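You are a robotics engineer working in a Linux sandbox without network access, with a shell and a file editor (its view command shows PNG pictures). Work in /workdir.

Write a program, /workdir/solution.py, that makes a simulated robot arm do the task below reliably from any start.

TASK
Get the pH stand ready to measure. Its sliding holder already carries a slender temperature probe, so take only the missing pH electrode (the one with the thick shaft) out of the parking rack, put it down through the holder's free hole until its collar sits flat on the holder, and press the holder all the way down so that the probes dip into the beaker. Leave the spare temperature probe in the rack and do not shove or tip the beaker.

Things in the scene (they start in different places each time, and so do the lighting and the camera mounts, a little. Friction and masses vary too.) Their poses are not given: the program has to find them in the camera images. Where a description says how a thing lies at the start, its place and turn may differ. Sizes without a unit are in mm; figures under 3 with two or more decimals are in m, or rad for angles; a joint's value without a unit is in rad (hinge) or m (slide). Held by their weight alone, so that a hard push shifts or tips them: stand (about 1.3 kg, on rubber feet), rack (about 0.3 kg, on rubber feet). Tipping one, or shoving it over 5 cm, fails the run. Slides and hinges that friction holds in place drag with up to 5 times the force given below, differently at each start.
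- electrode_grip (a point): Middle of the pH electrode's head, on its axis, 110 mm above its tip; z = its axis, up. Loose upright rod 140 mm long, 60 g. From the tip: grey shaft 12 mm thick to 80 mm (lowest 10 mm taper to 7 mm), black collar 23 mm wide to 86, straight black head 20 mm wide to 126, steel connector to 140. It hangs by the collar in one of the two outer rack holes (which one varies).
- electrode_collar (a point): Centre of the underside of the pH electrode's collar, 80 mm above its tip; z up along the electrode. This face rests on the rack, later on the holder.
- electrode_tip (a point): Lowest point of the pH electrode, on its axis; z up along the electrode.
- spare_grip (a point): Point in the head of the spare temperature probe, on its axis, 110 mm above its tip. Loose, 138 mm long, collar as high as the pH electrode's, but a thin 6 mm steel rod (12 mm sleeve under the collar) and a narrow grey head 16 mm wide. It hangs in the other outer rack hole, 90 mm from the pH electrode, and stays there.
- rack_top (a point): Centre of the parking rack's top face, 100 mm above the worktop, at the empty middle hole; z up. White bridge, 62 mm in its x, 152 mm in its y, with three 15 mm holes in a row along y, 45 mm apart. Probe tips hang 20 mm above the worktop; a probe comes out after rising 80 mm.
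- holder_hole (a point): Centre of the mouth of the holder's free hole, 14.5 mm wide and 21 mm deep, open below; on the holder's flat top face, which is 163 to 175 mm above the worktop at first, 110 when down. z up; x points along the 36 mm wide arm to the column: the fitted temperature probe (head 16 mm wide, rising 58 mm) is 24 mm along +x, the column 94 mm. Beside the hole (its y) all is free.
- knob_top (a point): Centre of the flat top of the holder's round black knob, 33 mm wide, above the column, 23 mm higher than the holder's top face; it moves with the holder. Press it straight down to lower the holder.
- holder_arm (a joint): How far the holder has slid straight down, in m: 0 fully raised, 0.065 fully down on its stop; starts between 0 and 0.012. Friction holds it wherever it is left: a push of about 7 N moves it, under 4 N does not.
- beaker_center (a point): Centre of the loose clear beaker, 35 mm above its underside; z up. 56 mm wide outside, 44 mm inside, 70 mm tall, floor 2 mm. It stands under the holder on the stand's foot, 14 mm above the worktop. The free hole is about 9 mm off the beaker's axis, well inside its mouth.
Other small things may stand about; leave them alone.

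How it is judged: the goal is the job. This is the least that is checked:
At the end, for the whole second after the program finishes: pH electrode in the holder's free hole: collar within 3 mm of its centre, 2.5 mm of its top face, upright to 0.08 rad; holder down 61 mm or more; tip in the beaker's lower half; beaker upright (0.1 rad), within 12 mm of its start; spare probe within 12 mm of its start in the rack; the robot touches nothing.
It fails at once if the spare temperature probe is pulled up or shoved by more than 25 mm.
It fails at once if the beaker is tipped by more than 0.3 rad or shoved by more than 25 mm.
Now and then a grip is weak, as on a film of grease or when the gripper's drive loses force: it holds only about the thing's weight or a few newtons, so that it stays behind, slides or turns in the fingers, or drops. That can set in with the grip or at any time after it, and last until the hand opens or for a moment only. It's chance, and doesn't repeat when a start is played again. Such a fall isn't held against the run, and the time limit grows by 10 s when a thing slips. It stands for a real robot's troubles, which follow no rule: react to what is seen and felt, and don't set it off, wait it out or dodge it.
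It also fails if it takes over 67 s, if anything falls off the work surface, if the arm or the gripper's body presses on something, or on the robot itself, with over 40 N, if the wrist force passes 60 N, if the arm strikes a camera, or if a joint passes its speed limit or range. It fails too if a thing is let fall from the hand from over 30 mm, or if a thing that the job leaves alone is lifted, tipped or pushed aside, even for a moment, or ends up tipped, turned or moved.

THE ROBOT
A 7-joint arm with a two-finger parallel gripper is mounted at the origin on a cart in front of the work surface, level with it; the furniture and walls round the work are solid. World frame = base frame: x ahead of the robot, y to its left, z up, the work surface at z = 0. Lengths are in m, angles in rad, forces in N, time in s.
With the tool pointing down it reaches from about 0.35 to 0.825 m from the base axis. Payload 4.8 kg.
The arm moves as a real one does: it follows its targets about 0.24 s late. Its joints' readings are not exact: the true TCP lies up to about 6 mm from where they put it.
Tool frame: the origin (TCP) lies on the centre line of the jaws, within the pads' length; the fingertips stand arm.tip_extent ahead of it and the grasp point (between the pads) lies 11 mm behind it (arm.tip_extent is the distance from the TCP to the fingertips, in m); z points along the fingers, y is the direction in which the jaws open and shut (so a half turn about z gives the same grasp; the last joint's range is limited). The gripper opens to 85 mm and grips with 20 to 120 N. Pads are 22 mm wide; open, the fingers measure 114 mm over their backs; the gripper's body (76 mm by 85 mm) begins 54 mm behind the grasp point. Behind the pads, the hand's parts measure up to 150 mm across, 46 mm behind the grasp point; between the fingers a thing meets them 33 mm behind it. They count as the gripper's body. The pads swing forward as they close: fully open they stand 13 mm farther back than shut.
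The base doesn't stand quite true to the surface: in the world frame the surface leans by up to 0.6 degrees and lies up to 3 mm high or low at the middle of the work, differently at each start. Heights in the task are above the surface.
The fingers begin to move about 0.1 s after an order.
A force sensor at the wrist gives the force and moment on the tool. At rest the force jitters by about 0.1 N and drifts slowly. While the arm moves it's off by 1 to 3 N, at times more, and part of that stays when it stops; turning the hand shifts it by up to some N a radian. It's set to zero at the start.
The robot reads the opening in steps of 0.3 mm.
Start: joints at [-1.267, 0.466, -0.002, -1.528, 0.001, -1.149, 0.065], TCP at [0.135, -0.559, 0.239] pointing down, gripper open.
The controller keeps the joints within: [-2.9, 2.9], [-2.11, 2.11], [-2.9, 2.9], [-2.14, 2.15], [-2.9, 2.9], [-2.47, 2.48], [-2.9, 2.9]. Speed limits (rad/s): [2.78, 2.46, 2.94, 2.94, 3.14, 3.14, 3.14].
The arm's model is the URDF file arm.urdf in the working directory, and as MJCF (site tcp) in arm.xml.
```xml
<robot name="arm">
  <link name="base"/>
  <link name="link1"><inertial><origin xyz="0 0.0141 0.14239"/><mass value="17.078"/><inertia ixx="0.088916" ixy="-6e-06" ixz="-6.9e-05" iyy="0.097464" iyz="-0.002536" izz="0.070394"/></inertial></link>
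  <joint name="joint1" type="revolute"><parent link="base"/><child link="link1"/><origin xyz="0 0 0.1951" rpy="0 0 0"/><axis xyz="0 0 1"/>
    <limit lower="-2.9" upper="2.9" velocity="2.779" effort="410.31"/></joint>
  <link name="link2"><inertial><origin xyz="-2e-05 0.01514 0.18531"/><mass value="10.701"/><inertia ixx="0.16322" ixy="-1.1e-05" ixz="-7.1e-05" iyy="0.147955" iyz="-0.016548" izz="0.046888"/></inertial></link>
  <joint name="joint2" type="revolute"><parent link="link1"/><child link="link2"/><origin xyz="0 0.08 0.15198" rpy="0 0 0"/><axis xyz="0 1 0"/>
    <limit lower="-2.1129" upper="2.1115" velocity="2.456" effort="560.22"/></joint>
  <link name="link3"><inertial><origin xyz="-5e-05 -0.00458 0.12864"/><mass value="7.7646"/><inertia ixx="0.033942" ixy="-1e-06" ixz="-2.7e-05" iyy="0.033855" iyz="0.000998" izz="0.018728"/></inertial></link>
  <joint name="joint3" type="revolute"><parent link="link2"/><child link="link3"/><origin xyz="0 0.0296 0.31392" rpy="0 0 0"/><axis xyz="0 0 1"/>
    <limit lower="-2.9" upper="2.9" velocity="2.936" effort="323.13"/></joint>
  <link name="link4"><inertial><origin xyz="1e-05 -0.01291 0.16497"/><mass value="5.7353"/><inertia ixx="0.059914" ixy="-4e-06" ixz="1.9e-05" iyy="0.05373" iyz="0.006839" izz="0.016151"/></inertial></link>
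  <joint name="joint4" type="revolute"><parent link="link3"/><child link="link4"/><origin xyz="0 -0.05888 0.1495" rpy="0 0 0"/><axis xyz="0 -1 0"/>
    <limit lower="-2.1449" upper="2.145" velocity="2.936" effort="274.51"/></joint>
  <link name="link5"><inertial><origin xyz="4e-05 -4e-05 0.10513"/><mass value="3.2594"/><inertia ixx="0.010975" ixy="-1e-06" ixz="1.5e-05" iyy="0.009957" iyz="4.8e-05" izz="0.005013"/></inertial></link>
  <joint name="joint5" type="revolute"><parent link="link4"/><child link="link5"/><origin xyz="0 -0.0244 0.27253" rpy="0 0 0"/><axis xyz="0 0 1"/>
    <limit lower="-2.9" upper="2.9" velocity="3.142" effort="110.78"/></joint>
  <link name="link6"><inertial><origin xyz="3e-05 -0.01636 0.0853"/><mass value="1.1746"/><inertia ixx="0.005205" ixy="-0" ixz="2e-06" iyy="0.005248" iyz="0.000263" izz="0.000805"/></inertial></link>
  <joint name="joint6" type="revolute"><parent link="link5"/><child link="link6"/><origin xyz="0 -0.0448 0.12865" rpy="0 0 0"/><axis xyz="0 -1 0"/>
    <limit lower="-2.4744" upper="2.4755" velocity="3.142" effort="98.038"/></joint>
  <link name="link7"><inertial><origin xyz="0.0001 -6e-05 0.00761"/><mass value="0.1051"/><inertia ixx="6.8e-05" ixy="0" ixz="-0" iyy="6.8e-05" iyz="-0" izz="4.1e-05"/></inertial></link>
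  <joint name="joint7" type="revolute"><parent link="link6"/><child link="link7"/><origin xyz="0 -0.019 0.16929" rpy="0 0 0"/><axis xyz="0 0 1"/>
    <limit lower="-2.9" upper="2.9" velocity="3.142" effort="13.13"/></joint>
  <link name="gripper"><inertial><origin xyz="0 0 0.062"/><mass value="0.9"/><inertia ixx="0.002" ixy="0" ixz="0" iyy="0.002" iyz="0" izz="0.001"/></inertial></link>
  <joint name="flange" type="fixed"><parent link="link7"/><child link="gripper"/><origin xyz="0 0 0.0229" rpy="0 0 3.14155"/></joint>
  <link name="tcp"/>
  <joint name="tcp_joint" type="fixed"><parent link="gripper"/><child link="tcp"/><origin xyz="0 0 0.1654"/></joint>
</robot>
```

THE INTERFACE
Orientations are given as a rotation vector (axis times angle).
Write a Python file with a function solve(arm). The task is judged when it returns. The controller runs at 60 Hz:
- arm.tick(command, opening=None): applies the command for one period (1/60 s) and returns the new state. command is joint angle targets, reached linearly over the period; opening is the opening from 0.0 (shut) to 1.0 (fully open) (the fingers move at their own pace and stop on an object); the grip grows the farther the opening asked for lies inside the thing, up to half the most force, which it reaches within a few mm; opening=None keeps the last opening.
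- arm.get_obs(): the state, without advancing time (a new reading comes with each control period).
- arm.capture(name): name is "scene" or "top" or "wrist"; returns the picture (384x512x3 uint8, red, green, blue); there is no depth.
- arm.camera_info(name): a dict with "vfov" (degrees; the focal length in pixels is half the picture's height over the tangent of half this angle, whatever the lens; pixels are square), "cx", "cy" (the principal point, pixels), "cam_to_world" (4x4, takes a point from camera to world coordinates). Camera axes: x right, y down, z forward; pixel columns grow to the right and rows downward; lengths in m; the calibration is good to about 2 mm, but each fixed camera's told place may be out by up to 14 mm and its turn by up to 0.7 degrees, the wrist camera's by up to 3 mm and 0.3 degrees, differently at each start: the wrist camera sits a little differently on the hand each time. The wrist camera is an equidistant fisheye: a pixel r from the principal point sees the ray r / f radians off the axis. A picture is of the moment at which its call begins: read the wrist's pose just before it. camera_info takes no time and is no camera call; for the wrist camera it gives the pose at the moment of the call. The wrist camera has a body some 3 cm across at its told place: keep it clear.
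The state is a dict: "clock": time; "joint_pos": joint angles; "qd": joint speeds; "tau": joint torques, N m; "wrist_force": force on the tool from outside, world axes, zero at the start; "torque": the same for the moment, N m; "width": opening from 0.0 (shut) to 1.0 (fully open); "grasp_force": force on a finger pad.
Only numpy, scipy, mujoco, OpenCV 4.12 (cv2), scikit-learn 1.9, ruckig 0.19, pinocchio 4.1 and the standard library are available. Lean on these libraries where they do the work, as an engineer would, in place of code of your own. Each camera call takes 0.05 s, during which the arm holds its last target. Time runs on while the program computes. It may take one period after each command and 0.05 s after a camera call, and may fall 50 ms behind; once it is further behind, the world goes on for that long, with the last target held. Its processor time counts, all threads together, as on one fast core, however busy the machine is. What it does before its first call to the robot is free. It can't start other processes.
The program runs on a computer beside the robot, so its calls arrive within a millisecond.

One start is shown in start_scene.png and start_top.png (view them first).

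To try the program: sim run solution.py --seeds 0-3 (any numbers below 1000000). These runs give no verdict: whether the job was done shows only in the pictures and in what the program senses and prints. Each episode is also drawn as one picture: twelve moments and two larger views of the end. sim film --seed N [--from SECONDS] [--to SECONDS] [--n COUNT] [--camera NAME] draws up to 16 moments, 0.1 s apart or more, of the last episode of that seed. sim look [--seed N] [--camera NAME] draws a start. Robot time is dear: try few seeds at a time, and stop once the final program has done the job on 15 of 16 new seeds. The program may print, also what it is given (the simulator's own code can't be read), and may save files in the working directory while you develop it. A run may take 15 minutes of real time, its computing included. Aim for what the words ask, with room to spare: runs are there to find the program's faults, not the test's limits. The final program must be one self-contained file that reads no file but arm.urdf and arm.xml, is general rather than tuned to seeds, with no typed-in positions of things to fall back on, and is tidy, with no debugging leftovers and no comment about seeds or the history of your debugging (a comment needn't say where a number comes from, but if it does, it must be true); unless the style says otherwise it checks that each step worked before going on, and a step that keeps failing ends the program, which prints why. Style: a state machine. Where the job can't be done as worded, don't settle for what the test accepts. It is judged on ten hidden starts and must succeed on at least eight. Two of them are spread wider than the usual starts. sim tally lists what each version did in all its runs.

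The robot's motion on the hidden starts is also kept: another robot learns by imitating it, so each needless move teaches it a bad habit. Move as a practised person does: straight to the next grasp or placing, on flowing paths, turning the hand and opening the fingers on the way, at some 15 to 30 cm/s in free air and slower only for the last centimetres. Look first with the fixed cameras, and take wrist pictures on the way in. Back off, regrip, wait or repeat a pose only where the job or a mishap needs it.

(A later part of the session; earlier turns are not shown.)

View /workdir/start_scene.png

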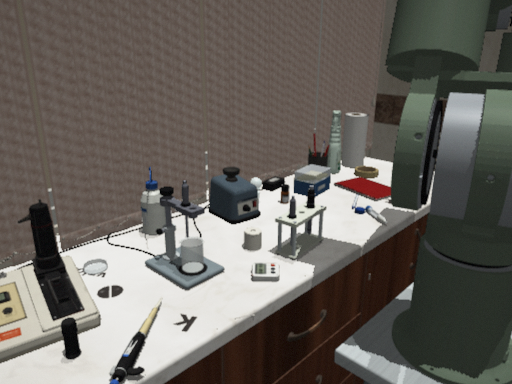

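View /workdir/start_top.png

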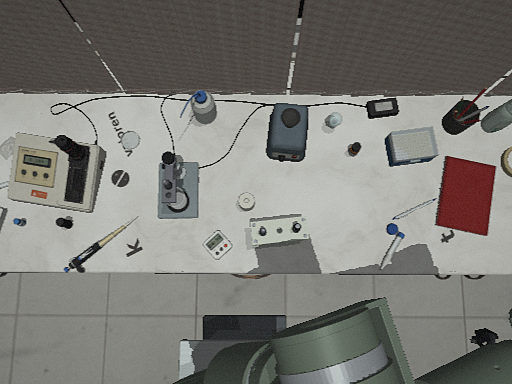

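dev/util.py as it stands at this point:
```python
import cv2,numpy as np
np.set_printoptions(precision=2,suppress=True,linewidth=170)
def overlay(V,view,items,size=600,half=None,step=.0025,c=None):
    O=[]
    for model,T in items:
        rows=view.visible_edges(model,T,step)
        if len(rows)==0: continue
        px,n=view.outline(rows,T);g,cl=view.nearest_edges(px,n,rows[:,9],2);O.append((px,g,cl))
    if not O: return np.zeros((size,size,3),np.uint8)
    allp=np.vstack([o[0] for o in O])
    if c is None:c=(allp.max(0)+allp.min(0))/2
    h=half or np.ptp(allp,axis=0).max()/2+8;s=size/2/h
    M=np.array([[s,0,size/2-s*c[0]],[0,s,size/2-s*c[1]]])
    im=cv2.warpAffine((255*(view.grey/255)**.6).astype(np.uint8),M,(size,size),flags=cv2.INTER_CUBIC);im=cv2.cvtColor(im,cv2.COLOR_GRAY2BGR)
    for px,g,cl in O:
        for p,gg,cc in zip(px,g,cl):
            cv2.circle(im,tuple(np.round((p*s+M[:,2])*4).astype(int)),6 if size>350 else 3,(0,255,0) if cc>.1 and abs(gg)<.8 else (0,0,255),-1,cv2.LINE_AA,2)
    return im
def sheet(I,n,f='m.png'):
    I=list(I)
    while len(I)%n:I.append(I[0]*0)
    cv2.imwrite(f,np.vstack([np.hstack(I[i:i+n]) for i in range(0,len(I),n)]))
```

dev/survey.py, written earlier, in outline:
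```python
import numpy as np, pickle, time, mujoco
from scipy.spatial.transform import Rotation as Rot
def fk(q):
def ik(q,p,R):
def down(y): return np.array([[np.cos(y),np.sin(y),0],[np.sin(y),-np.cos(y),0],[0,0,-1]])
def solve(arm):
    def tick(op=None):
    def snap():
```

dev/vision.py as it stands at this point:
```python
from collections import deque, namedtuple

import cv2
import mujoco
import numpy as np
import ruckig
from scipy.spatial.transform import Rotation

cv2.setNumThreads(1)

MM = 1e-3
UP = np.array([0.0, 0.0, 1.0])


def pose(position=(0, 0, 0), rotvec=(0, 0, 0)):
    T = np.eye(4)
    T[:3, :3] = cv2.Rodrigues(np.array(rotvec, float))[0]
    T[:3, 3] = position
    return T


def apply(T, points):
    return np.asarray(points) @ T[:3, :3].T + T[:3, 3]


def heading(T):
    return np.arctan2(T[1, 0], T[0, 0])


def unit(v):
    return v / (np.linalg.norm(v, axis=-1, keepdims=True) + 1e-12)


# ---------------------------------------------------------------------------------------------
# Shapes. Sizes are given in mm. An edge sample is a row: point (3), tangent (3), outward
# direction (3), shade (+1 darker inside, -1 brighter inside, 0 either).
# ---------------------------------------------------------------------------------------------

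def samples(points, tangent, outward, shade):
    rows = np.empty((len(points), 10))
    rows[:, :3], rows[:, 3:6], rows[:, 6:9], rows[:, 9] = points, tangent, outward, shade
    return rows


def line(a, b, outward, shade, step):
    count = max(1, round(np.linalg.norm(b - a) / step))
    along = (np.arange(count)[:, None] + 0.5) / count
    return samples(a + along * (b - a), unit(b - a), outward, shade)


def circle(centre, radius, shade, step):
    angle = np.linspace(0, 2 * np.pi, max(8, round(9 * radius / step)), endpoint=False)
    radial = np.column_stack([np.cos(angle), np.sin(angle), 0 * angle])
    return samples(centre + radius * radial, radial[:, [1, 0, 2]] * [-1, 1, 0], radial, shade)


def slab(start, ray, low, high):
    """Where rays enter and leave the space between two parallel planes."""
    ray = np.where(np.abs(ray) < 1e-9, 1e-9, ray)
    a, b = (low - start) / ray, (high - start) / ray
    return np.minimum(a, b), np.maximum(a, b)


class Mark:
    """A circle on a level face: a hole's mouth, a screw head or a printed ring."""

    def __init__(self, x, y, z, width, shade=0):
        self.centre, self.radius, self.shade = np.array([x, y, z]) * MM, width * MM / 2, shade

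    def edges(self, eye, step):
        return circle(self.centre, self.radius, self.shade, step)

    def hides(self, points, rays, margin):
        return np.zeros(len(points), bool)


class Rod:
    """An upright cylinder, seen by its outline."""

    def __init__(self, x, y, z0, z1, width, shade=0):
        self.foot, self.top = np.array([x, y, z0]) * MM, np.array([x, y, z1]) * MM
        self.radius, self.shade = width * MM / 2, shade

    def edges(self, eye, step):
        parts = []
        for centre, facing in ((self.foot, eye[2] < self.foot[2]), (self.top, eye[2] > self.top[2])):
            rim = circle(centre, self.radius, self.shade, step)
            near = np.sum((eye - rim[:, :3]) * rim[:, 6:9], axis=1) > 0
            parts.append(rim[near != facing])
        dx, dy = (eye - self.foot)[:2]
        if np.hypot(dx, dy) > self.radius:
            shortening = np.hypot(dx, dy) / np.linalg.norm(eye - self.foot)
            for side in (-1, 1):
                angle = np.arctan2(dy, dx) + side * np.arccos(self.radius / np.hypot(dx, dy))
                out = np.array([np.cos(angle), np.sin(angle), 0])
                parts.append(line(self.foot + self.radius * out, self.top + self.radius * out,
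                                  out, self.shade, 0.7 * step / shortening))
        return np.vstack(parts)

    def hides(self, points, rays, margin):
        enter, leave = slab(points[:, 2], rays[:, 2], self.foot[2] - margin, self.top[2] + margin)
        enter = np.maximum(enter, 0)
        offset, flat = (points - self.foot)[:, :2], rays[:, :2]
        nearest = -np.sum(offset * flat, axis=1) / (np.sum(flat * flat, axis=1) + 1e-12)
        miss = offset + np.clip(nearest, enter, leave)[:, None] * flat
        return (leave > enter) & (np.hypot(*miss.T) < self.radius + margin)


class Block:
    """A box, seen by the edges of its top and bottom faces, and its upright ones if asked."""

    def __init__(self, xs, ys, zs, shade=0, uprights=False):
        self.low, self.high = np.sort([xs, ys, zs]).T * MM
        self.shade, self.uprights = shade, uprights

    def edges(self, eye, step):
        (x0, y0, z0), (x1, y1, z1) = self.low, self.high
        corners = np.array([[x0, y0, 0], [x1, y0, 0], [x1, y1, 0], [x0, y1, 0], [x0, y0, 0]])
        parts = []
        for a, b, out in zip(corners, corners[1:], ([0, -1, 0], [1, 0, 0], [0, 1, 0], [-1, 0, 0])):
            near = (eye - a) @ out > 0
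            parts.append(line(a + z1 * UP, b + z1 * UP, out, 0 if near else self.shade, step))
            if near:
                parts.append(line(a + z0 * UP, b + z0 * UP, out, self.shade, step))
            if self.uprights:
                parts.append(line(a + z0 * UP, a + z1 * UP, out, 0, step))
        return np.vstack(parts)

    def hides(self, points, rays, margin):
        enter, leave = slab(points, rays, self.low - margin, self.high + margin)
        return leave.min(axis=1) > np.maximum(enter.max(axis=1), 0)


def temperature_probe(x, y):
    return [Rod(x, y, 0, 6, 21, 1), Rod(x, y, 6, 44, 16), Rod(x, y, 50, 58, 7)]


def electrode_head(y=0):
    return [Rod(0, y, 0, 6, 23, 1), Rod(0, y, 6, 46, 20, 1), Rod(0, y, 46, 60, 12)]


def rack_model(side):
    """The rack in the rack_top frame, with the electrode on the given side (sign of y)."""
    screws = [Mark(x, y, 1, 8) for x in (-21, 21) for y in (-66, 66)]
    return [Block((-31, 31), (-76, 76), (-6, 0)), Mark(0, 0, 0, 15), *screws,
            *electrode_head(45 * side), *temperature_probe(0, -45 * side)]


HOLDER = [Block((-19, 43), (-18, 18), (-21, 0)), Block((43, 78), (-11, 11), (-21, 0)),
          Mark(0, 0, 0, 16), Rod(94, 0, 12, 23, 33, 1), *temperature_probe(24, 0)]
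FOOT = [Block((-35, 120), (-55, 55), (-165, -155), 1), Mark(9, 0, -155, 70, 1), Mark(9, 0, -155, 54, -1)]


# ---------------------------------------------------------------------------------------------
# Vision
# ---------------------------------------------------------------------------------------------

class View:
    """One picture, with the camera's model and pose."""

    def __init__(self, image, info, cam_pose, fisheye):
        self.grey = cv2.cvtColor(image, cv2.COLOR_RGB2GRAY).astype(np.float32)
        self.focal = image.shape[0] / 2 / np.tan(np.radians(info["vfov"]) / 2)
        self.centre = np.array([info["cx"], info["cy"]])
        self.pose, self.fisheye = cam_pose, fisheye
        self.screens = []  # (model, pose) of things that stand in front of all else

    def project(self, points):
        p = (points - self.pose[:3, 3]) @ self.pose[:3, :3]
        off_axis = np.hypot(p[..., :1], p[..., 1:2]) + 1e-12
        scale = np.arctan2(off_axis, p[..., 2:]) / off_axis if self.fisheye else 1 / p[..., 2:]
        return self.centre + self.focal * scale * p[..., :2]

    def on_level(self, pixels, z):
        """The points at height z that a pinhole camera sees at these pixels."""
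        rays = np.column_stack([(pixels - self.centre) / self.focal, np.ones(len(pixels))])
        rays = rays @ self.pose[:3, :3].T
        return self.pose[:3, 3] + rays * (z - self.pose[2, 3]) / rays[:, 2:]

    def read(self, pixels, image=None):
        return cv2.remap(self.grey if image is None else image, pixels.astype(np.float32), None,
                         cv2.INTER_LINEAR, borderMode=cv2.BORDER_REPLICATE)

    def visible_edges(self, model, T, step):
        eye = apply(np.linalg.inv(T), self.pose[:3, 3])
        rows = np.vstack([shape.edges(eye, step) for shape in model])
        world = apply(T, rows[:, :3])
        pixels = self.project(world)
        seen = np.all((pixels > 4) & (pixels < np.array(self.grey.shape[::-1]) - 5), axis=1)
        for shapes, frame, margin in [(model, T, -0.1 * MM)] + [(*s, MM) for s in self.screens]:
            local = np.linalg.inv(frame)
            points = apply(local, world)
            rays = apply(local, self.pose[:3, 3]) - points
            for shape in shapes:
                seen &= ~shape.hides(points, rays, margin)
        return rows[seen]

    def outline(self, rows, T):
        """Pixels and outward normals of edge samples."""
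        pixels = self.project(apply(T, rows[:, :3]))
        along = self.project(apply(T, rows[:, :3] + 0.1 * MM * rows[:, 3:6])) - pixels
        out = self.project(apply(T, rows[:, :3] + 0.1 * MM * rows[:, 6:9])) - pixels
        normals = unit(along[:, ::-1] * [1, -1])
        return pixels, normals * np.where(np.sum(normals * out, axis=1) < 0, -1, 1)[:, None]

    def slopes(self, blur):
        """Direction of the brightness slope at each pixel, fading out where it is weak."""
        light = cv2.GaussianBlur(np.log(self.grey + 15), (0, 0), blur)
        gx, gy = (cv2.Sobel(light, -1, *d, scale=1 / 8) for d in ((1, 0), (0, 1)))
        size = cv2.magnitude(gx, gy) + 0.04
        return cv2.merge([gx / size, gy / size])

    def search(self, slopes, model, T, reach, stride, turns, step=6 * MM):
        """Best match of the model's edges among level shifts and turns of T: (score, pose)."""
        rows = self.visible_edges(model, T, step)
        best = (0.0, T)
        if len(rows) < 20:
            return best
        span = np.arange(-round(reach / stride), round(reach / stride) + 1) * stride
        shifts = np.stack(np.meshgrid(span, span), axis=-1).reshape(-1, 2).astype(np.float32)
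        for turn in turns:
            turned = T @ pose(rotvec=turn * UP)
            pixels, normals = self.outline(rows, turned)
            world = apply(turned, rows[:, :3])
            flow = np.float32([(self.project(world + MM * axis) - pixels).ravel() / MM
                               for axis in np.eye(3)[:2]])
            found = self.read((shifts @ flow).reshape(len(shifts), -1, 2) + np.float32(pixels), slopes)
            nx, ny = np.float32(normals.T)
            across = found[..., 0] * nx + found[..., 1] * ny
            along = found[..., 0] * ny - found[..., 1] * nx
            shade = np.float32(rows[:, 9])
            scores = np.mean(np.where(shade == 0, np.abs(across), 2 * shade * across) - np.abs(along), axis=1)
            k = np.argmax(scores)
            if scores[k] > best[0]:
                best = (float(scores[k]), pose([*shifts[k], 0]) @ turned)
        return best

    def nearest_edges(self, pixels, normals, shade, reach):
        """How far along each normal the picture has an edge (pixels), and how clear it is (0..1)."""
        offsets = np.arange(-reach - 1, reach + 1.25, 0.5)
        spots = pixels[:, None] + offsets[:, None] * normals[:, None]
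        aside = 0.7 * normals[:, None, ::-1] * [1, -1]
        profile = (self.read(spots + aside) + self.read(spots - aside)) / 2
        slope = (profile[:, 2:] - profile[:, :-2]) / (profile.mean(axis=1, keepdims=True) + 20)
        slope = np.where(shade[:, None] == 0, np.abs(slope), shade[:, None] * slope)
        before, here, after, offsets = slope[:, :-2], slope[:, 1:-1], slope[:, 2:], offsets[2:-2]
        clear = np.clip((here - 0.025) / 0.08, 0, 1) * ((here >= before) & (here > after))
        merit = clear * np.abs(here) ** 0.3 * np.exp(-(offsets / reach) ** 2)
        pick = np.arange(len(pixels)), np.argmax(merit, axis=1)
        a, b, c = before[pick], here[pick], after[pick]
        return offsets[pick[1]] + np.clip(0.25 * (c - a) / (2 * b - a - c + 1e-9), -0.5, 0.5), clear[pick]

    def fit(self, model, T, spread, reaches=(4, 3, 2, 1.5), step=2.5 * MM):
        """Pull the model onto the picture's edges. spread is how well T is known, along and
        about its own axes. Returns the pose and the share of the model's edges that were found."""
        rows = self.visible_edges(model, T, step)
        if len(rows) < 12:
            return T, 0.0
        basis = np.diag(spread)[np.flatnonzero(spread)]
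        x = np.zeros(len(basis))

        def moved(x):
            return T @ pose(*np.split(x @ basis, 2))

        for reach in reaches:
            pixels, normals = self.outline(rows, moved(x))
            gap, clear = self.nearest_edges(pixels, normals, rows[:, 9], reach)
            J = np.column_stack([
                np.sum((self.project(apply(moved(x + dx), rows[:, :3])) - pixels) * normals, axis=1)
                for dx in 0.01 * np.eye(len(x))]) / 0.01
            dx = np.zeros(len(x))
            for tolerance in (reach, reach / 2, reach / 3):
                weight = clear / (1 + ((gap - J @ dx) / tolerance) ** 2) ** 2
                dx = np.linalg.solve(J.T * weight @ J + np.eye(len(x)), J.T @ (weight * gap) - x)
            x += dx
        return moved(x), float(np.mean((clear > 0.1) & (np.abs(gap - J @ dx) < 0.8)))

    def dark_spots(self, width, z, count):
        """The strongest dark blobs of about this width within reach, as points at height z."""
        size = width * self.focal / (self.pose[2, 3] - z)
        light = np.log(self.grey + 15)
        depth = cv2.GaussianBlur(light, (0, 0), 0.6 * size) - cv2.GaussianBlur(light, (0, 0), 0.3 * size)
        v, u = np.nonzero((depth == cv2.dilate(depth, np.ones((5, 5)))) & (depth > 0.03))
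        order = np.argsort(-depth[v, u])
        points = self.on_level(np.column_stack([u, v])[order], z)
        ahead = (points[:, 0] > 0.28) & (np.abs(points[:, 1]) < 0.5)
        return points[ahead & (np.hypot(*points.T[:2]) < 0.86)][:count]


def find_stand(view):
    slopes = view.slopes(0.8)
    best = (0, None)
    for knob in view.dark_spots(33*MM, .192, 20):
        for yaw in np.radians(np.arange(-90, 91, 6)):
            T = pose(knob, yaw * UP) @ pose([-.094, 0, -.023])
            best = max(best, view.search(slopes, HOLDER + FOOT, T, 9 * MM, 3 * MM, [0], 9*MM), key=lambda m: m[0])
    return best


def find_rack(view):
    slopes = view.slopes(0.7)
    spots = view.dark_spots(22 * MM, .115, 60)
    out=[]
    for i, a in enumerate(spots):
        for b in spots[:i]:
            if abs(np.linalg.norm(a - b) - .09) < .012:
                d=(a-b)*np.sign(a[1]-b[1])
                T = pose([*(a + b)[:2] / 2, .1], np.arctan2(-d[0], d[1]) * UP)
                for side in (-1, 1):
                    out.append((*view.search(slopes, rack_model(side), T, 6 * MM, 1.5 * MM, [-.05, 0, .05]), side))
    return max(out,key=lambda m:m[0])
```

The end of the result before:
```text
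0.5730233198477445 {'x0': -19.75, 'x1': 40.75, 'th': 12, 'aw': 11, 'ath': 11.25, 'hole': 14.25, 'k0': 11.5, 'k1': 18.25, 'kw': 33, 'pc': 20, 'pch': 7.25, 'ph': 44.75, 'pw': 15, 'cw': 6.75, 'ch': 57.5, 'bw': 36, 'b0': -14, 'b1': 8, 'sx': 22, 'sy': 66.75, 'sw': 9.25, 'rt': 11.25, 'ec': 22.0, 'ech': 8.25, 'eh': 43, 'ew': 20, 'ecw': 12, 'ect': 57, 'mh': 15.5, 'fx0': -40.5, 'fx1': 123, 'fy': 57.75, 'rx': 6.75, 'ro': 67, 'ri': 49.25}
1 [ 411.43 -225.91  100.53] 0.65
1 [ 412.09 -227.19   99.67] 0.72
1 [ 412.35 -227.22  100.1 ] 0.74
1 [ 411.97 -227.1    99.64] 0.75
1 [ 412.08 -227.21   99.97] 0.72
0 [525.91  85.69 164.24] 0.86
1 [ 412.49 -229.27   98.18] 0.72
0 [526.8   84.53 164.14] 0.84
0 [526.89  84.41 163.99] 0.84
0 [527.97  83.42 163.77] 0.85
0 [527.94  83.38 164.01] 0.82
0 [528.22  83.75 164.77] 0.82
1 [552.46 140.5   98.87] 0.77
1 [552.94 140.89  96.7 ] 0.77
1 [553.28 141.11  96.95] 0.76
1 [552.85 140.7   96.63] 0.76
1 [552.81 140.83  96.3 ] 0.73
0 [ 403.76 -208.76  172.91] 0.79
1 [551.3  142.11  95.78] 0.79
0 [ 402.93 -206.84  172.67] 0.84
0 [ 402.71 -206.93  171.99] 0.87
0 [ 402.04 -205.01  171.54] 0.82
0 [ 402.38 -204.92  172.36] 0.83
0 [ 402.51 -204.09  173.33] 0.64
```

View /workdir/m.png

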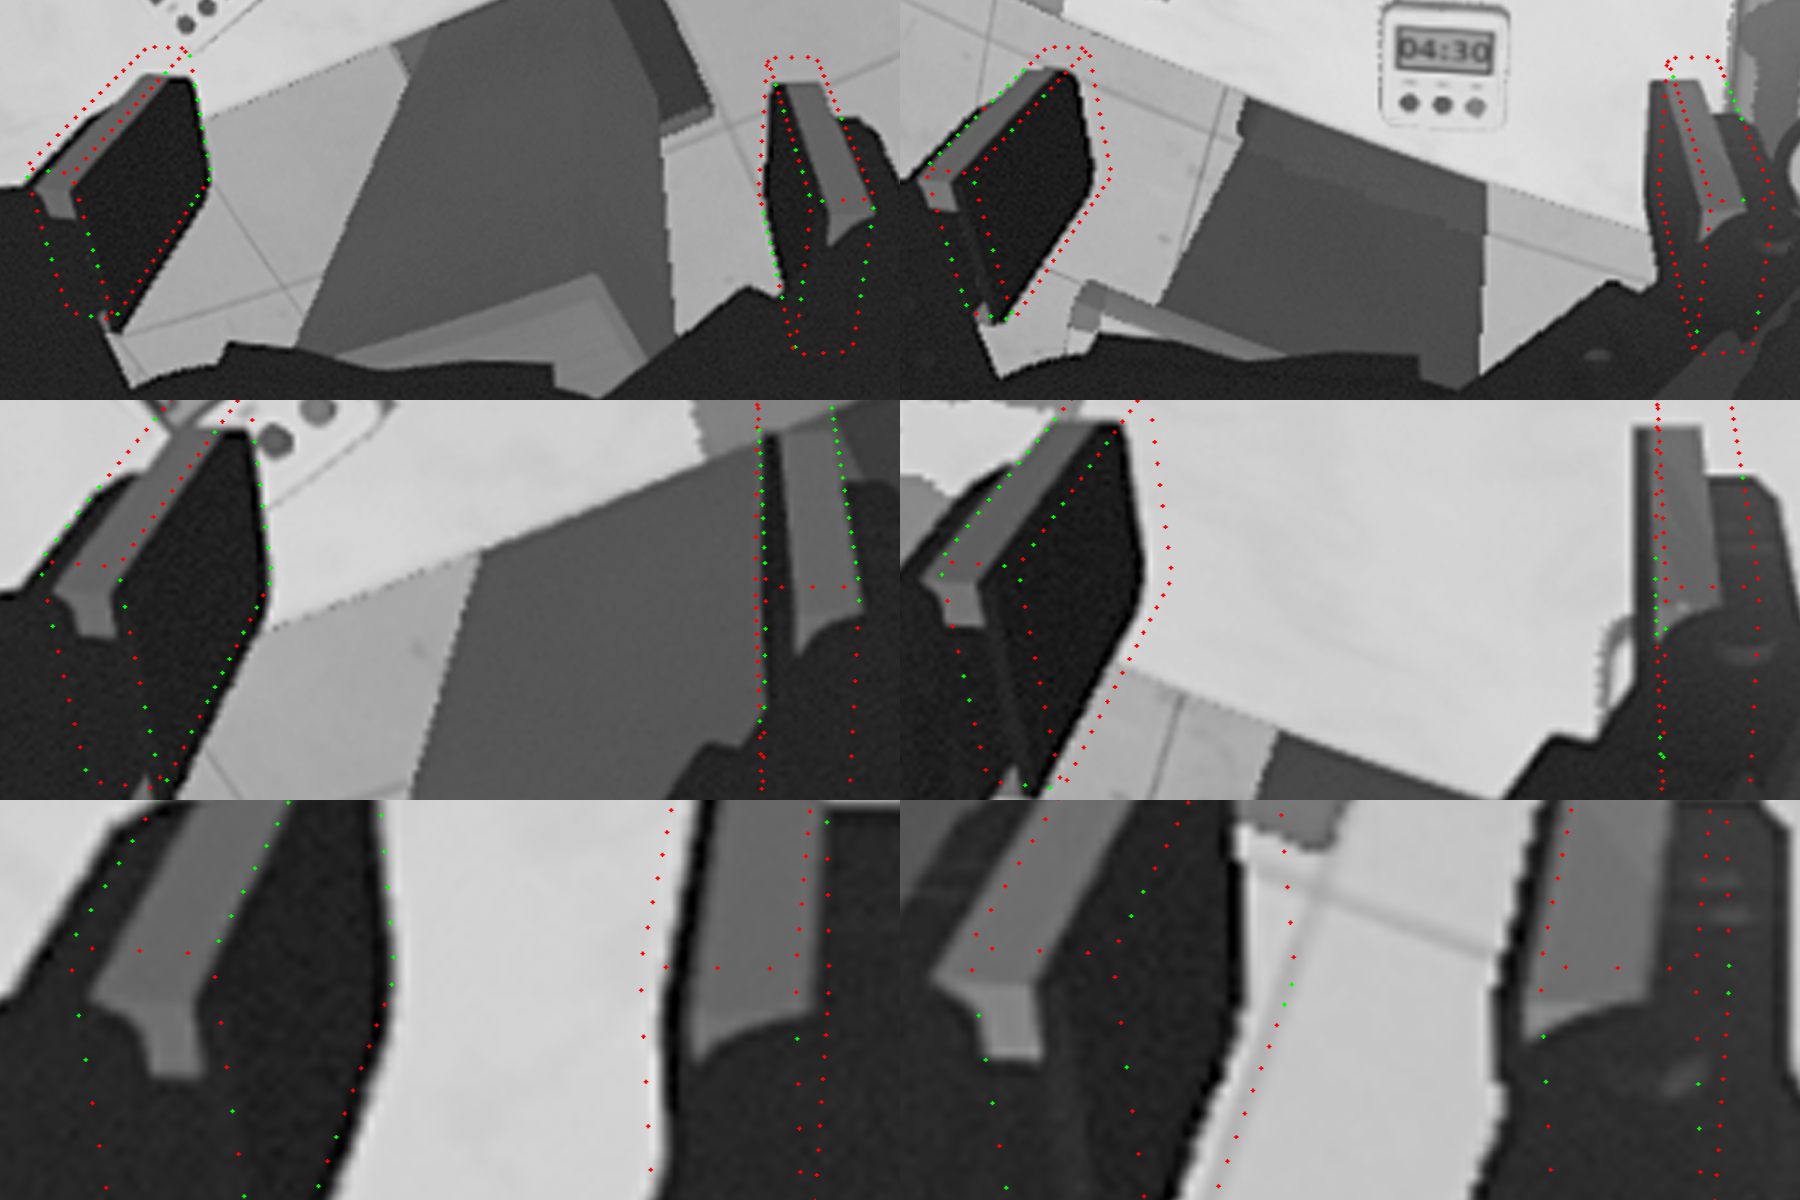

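```bash
cd /workdir; mkdir -p wr; for s in $(seq 10 39); do f=$(sim look --seed $s --camera wrist | awk '{print $2}'); mv $f wr/$s.png; done
python - <<'E'
s=open('dev/vision.py').read()
a=s.index('def temperature_probe');b=s.index('# ----',a)
s=s[:a]+'''class Seam:
    """A straight edge that nothing hides."""

    def __init__(self, a, b, outward, shade):
        self.a, self.b, self.outward, self.shade = np.array(a) * MM, np.array(b) * MM, outward, shade

    def edges(self, eye, step):
        return line(self.a, self.b, self.outward, self.shade, step)

    hides = Mark.hides


def temperature_probe(x, y):
    return [Rod(x, y, 0, 6, 20.3, 1), Rod(x, y, 6, 44, 15.3), Mark(x, y, 58, 6.7)]


def electrode_head(y=0):
    return [Rod(0, y, 0, 6, 22.3, 1), Rod(0, y, 6, 44, 20, 1), Mark(0, y, 59, 11.5)]


def rack_model(side):
    """The rack in the rack_top frame, with the electrode on the given side (sign of y)."""
    screws = [Mark(x, y, 1, 9) for x in (-22, 22) for y in (-67, 67)]
    return [Block((-31, 31), (-76, 76), (-8, 0)), Mark(0, 0, 0, 15.3), *screws,
            *electrode_head(45 * side), *temperature_probe(0, -45 * side)]


def open_pads():
    """The clear edges of the fully open pads; origin between their tips, z up the fingers."""
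    seams = []
    for s in (-1, 1):
        face, rubber, back = 42.5 * s, 44 * s, 50 * s
        seams += [Seam((-11, face, 0), (11, face, 0), (0, -s, 0), 1),
                  Seam((-11, face, 0), (-11, face, 25), (0, -s, 0), 1),
                  Seam((11, face, 0), (11, back, 0), (1, 0, 0), 1),
                  Seam((11, rubber, 0), (11, rubber, 36), (0, s, 0), 1),
                  Seam((11, back, 0), (11, back, 36), (0, s, 0), 0)]
    return seams


HOLDER = [Block((-19.7, 41), (-18, 18), (-12, 0)), Block((41, 78), (-11, 11), (-12, 0)),
          Mark(0, 0, 0, 14.5), Rod(94, 0, 11.5, 19, 33, 1), *temperature_probe(24, 0)]
FOOT = [Block((-40, 123), (-57.5, 57.5), (-165, -155), 1), Mark(7, 0, -155, 67, 1), Mark(7, 0, -155, 50, -1)]


'''+s[b:]
s=s.replace(', and its upright ones if asked','').replace(', uprights=False','').replace('self.shade, self.uprights = shade, uprights','self.shade = shade').replace('''            if self.uprights:
                parts.append(line(a + z0 * UP, a + z1 * UP, out, 0, step))
''','').replace("    return max(out,key=lambda m:m[0])","    return sorted(out,key=lambda m:-m[0])")
open('dev/vision.py','w').write(s)
E
cat > dev/h.py <<'E'
import pickle,glob,sys,time
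import vision as V
from vision import *
from util import *
from survey import fk
d=pickle.load(open('data/s_188591134.pkl','rb'));c=d['wrist'][0]
p,R=fk(d['obs']['joint_pos']);X=np.eye(4);X[:3,:3]=R;X[:3,3]=p;X=X@pose([0,0,-.005],[np.pi,0,0])
I=[];A=[]
for s in range(10,40):
    v=View(cv2.imread(f'wr/{s}.png')[...,::-1].copy(),c,c['cam_to_world'],True)
    sc,T=v.search(v.slopes(1),open_pads(),X,.008,.0005,[0],.002)
    T,sh=v.fit(open_pads(),T,[.003,.003,.003,.003,.003,.003],step=.001);E=np.linalg.inv(X)@T
    A.append(np.r_[E[:3,3]*1e3,Rotation.from_matrix(E[:3,:3]).as_rotvec(degrees=True)]);print(s,round(sc,2),round(sh,2),A[-1])
    if s<18:I.append(overlay(V,v,[(open_pads(),T)],900,step=.001)[280:620])
print(np.mean(A,0),np.std(A,0));sheet(I,2)
c=d['top'][0];I=[]
for s in range(10,58):
    v=View(cv2.imread(f'tops/{s}.png')[...,::-1].copy(),c,c['cam_to_world'],False)
    t=time.time();sc,T=find_stand(v);t1=time.time();r=find_rack(v)
    print(s,round(sc,2),T[:2,3],[round(x[0],2) for x in r[:4]],round(t1-t,2),round(time.time()-t1,2))
    I.append(overlay(V,v,[(HOLDER+FOOT,T),(rack_model(r[0][2]),r[0][1])],300,140,.01,np.array([250,195])))
sheet(I,6,'m2.png')
E
python dev/h.py
```

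View /workdir/m.png

View /workdir/m2.png

```text
10 1.12 0.66 [-2.33  2.24 -0.92  0.06  0.    0.04]
11 1.11 0.65 [-2.87 -0.41 -0.93 -0.06 -0.01  0.01]
12 0.97 0.65 [0.55 0.57 2.29 0.04 0.01 0.02]
13 0.99 0.67 [-0.52 -1.06  1.56 -0.02 -0.03  0.01]
14 1.07 0.64 [-1.78 -0.38  1.14  0.04 -0.01  0.01]
15 0.74 0.68 [0.1  3.07 2.04 0.07 0.02 0.02]
16 0.91 0.64 [-1.97  0.9   1.83 -0.01  0.    0.01]
17 0.93 0.69 [ 1.4   0.92  1.97 -0.06 -0.01 -0.02]
18 0.99 0.67 [-2.09 -0.06  2.53 -0.02 -0.01 -0.  ]
19 1.09 0.69 [-1.15  1.94  0.3  -0.   -0.01 -0.01]
20 1.02 0.67 [-0.42  0.21  1.78  0.03  0.01  0.03]
21 1.09 0.67 [ 0.15  0.29  1.11 -0.02 -0.01  0.03]
22 1.17 0.7 [-1.71  0.01 -0.66  0.01 -0.02  0.02]
23 0.95 0.67 [-1.02  0.15  2.65 -0.01 -0.    0.01]
24 1.04 0.72 [ 1.67  2.59 -0.48  0.01  0.    0.02]
25 1.04 0.7 [-1.91  2.19  0.95  0.08 -0.01  0.05]
26 1.09 0.66 [-2.58  0.96  1.26  0.04 -0.02 -0.01]
27 1.2 0.68 [-0.53 -1.36 -0.46 -0.05 -0.02  0.02]
28 1.09 0.73 [ 0.74  1.73 -0.77 -0.02 -0.01  0.  ]
29 1.05 0.64 [-2.3   0.06  1.96  0.05 -0.02  0.05]
30 1.16 0.67 [-2.33  0.23 -0.58  0.04 -0.02  0.02]
31 1.11 0.67 [ 1.12 -1.7   0.6  -0.09 -0.01 -0.03]
32 1.04 0.68 [-0.03  0.73  1.72  0.01 -0.01 -0.02]
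33 1.12 0.71 [ 2.32  0.31 -0.05  0.01 -0.   -0.01]
34 1.09 0.69 [-2.34  1.6   0.57 -0.05 -0.01 -0.01]
35 1.19 0.61 [-2.59 -0.26 -1.    0.01  0.01  0.01]
36 1.06 0.66 [-0.26 -0.75 -1.17  0.02 -0.02  0.05]
37 1.11 0.66 [-1.36  1.18 -1.53 -0.01 -0.02 -0.  ]
38 0.94 0.61 [-1.74 -0.14  1.08  0.03 -0.02  0.01]
39 1.15 0.67 [ 0.55 -0.96  0.45 -0.01 -0.    0.02]
[-0.84  0.49  0.64  0.   -0.01  0.01] [1.42 1.17 1.23 0.04 0.01 0.02]
10 0.8 [0.59 0.2 ] [0.58, 0.57, 0.39, 0.34] 0.83 0.24
11 0.86 [0.54 0.21] [0.58, 0.56, 0.34, 0.32] 0.85 0.14
12 0.87 [ 0.49 -0.24] [0.52, 0.52, 0.24, 0.24] 0.86 0.15
13 0.76 [ 0.53 -0.26] [0.71, 0.69, 0.31, 0.26] 0.86 0.2
14 0.81 [ 0.42 -0.12] [0.59, 0.56, 0.28, 0.23] 0.86 0.16
15 0.88 [0.47 0.19] [0.55, 0.55, 0.24, 0.2] 0.86 0.14
16 0.93 [ 0.45 -0.28] [0.56, 0.54, 0.25, 0.22] 0.86 0.16
17 0.84 [0.54 0.04] [0.6, 0.6, 0.29, 0.27] 0.85 0.2
18 0.98 [ 0.52 -0.17] [0.58, 0.57, 0.27, 0.25] 0.86 0.14
19 1.01 [ 0.46 -0.31] [0.61, 0.57, 0.29, 0.29] 0.85 0.15
20 0.71 [ 0.44 -0.24] [0.67, 0.66, 0.31, 0.28] 0.84 0.19
21 0.8 [0.55 0.1 ] [0.61, 0.59, 0.32, 0.3] 0.86 0.19
22 0.91 [ 0.42 -0.24] [0.57, 0.54, 0.31, 0.29] 0.86 0.2
23 0.79 [0.6  0.14] [0.62, 0.61, 0.31, 0.29] 0.86 0.17
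24 0.83 [ 0.46 -0.28] [0.52, 0.5, 0.28, 0.28] 0.88 0.24
25 0.79 [0.57 0.21] [0.46, 0.44, 0.3, 0.26] 0.87 0.17
26 0.92 [0.63 0.19] [0.53, 0.51, 0.29, 0.25] 0.86 0.22
27 0.73 [ 0.55 -0.17] [0.66, 0.64, 0.34, 0.33] 0.89 0.18
28 0.8 [ 0.46 -0.2 ] [0.64, 0.62, 0.29, 0.25] 0.87 0.19
29 1.01 [0.54 0.17] [0.56, 0.56, 0.28, 0.27] 0.87 0.23
30 0.82 [0.48 0.09] [0.56, 0.55, 0.28, 0.23] 0.86 0.17
31 0.74 [ 0.52 -0.21] [0.53, 0.5, 0.26, 0.22] 0.87 0.14
32 0.79 [ 0.52 -0.18] [0.57, 0.54, 0.32, 0.31] 0.85 0.18
33 0.94 [ 0.44 -0.3 ] [0.57, 0.56, 0.32, 0.3] 0.88 0.24
34 0.72 [0.48 0.15] [0.6, 0.58, 0.33, 0.31] 0.86 0.21
35 0.86 [ 0.48 -0.19] [0.67, 0.65, 0.37, 0.34] 0.86 0.19
36 0.85 [0.56 0.12] [0.54, 0.54, 0.23, 0.22] 0.85 0.13
37 0.87 [ 0.42 -0.29] [0.59, 0.57, 0.29, 0.27] 0.82 0.21
38 0.87 [0.48 0.05] [0.62, 0.6, 0.39, 0.38] 0.82 0.2
39 0.84 [ 0.46 -0.32] [0.5, 0.49, 0.28, 0.27] 0.85 0.19
40 0.87 [ 0.5  -0.12] [0.57, 0.56, 0.2, 0.19] 0.86 0.15
41 0.83 [0.46 0.19] [0.69, 0.67, 0.36, 0.29] 0.84 0.17
42 0.72 [0.53 0.1 ] [0.55, 0.54, 0.23, 0.21] 0.86 0.16
43 0.88 [0.58 0.23] [0.56, 0.51, 0.31, 0.28] 0.85 0.22
44 0.86 [0.53 0.14] [0.55, 0.52, 0.25, 0.24] 0.84 0.21
45 0.86 [0.44 0.15] [0.54, 0.53, 0.27, 0.24] 0.84 0.18
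46 0.97 [0.53 0.07] [0.61, 0.6, 0.3, 0.25] 0.85 0.16
47 0.91 [ 0.49 -0.24] [0.66, 0.65, 0.3, 0.29] 0.87 0.14
48 0.94 [0.41 0.16] [0.52, 0.51, 0.32, 0.29] 0.83 0.19
49 0.87 [0.59 0.08] [0.63, 0.62, 0.26, 0.26] 0.84 0.16
50 0.88 [0.55 0.21] [0.5, 0.48, 0.29, 0.28] 0.8 0.23
51 0.75 [ 0.52 -0.26] [0.56, 0.54, 0.31, 0.28] 0.77 0.15
52 0.93 [ 0.44 -0.21] [0.61, 0.59, 0.28, 0.28] 0.8 0.17
53 0.92 [ 0.46 -0.3 ] [0.58, 0.56, 0.26, 0.25] 0.83 0.12
54 0.86 [ 0.46 -0.14] [0.55, 0.54, 0.29, 0.21] 0.85 0.2
55 0.93 [ 0.53 -0.06] [0.6, 0.6, 0.26, 0.23] 0.83 0.16
56 0.89 [0.51 0.23] [0.56, 0.55, 0.33, 0.31] 0.82 0.19
57 0.88 [0.6  0.11] [0.53, 0.52, 0.3, 0.24] 0.8 0.14
```

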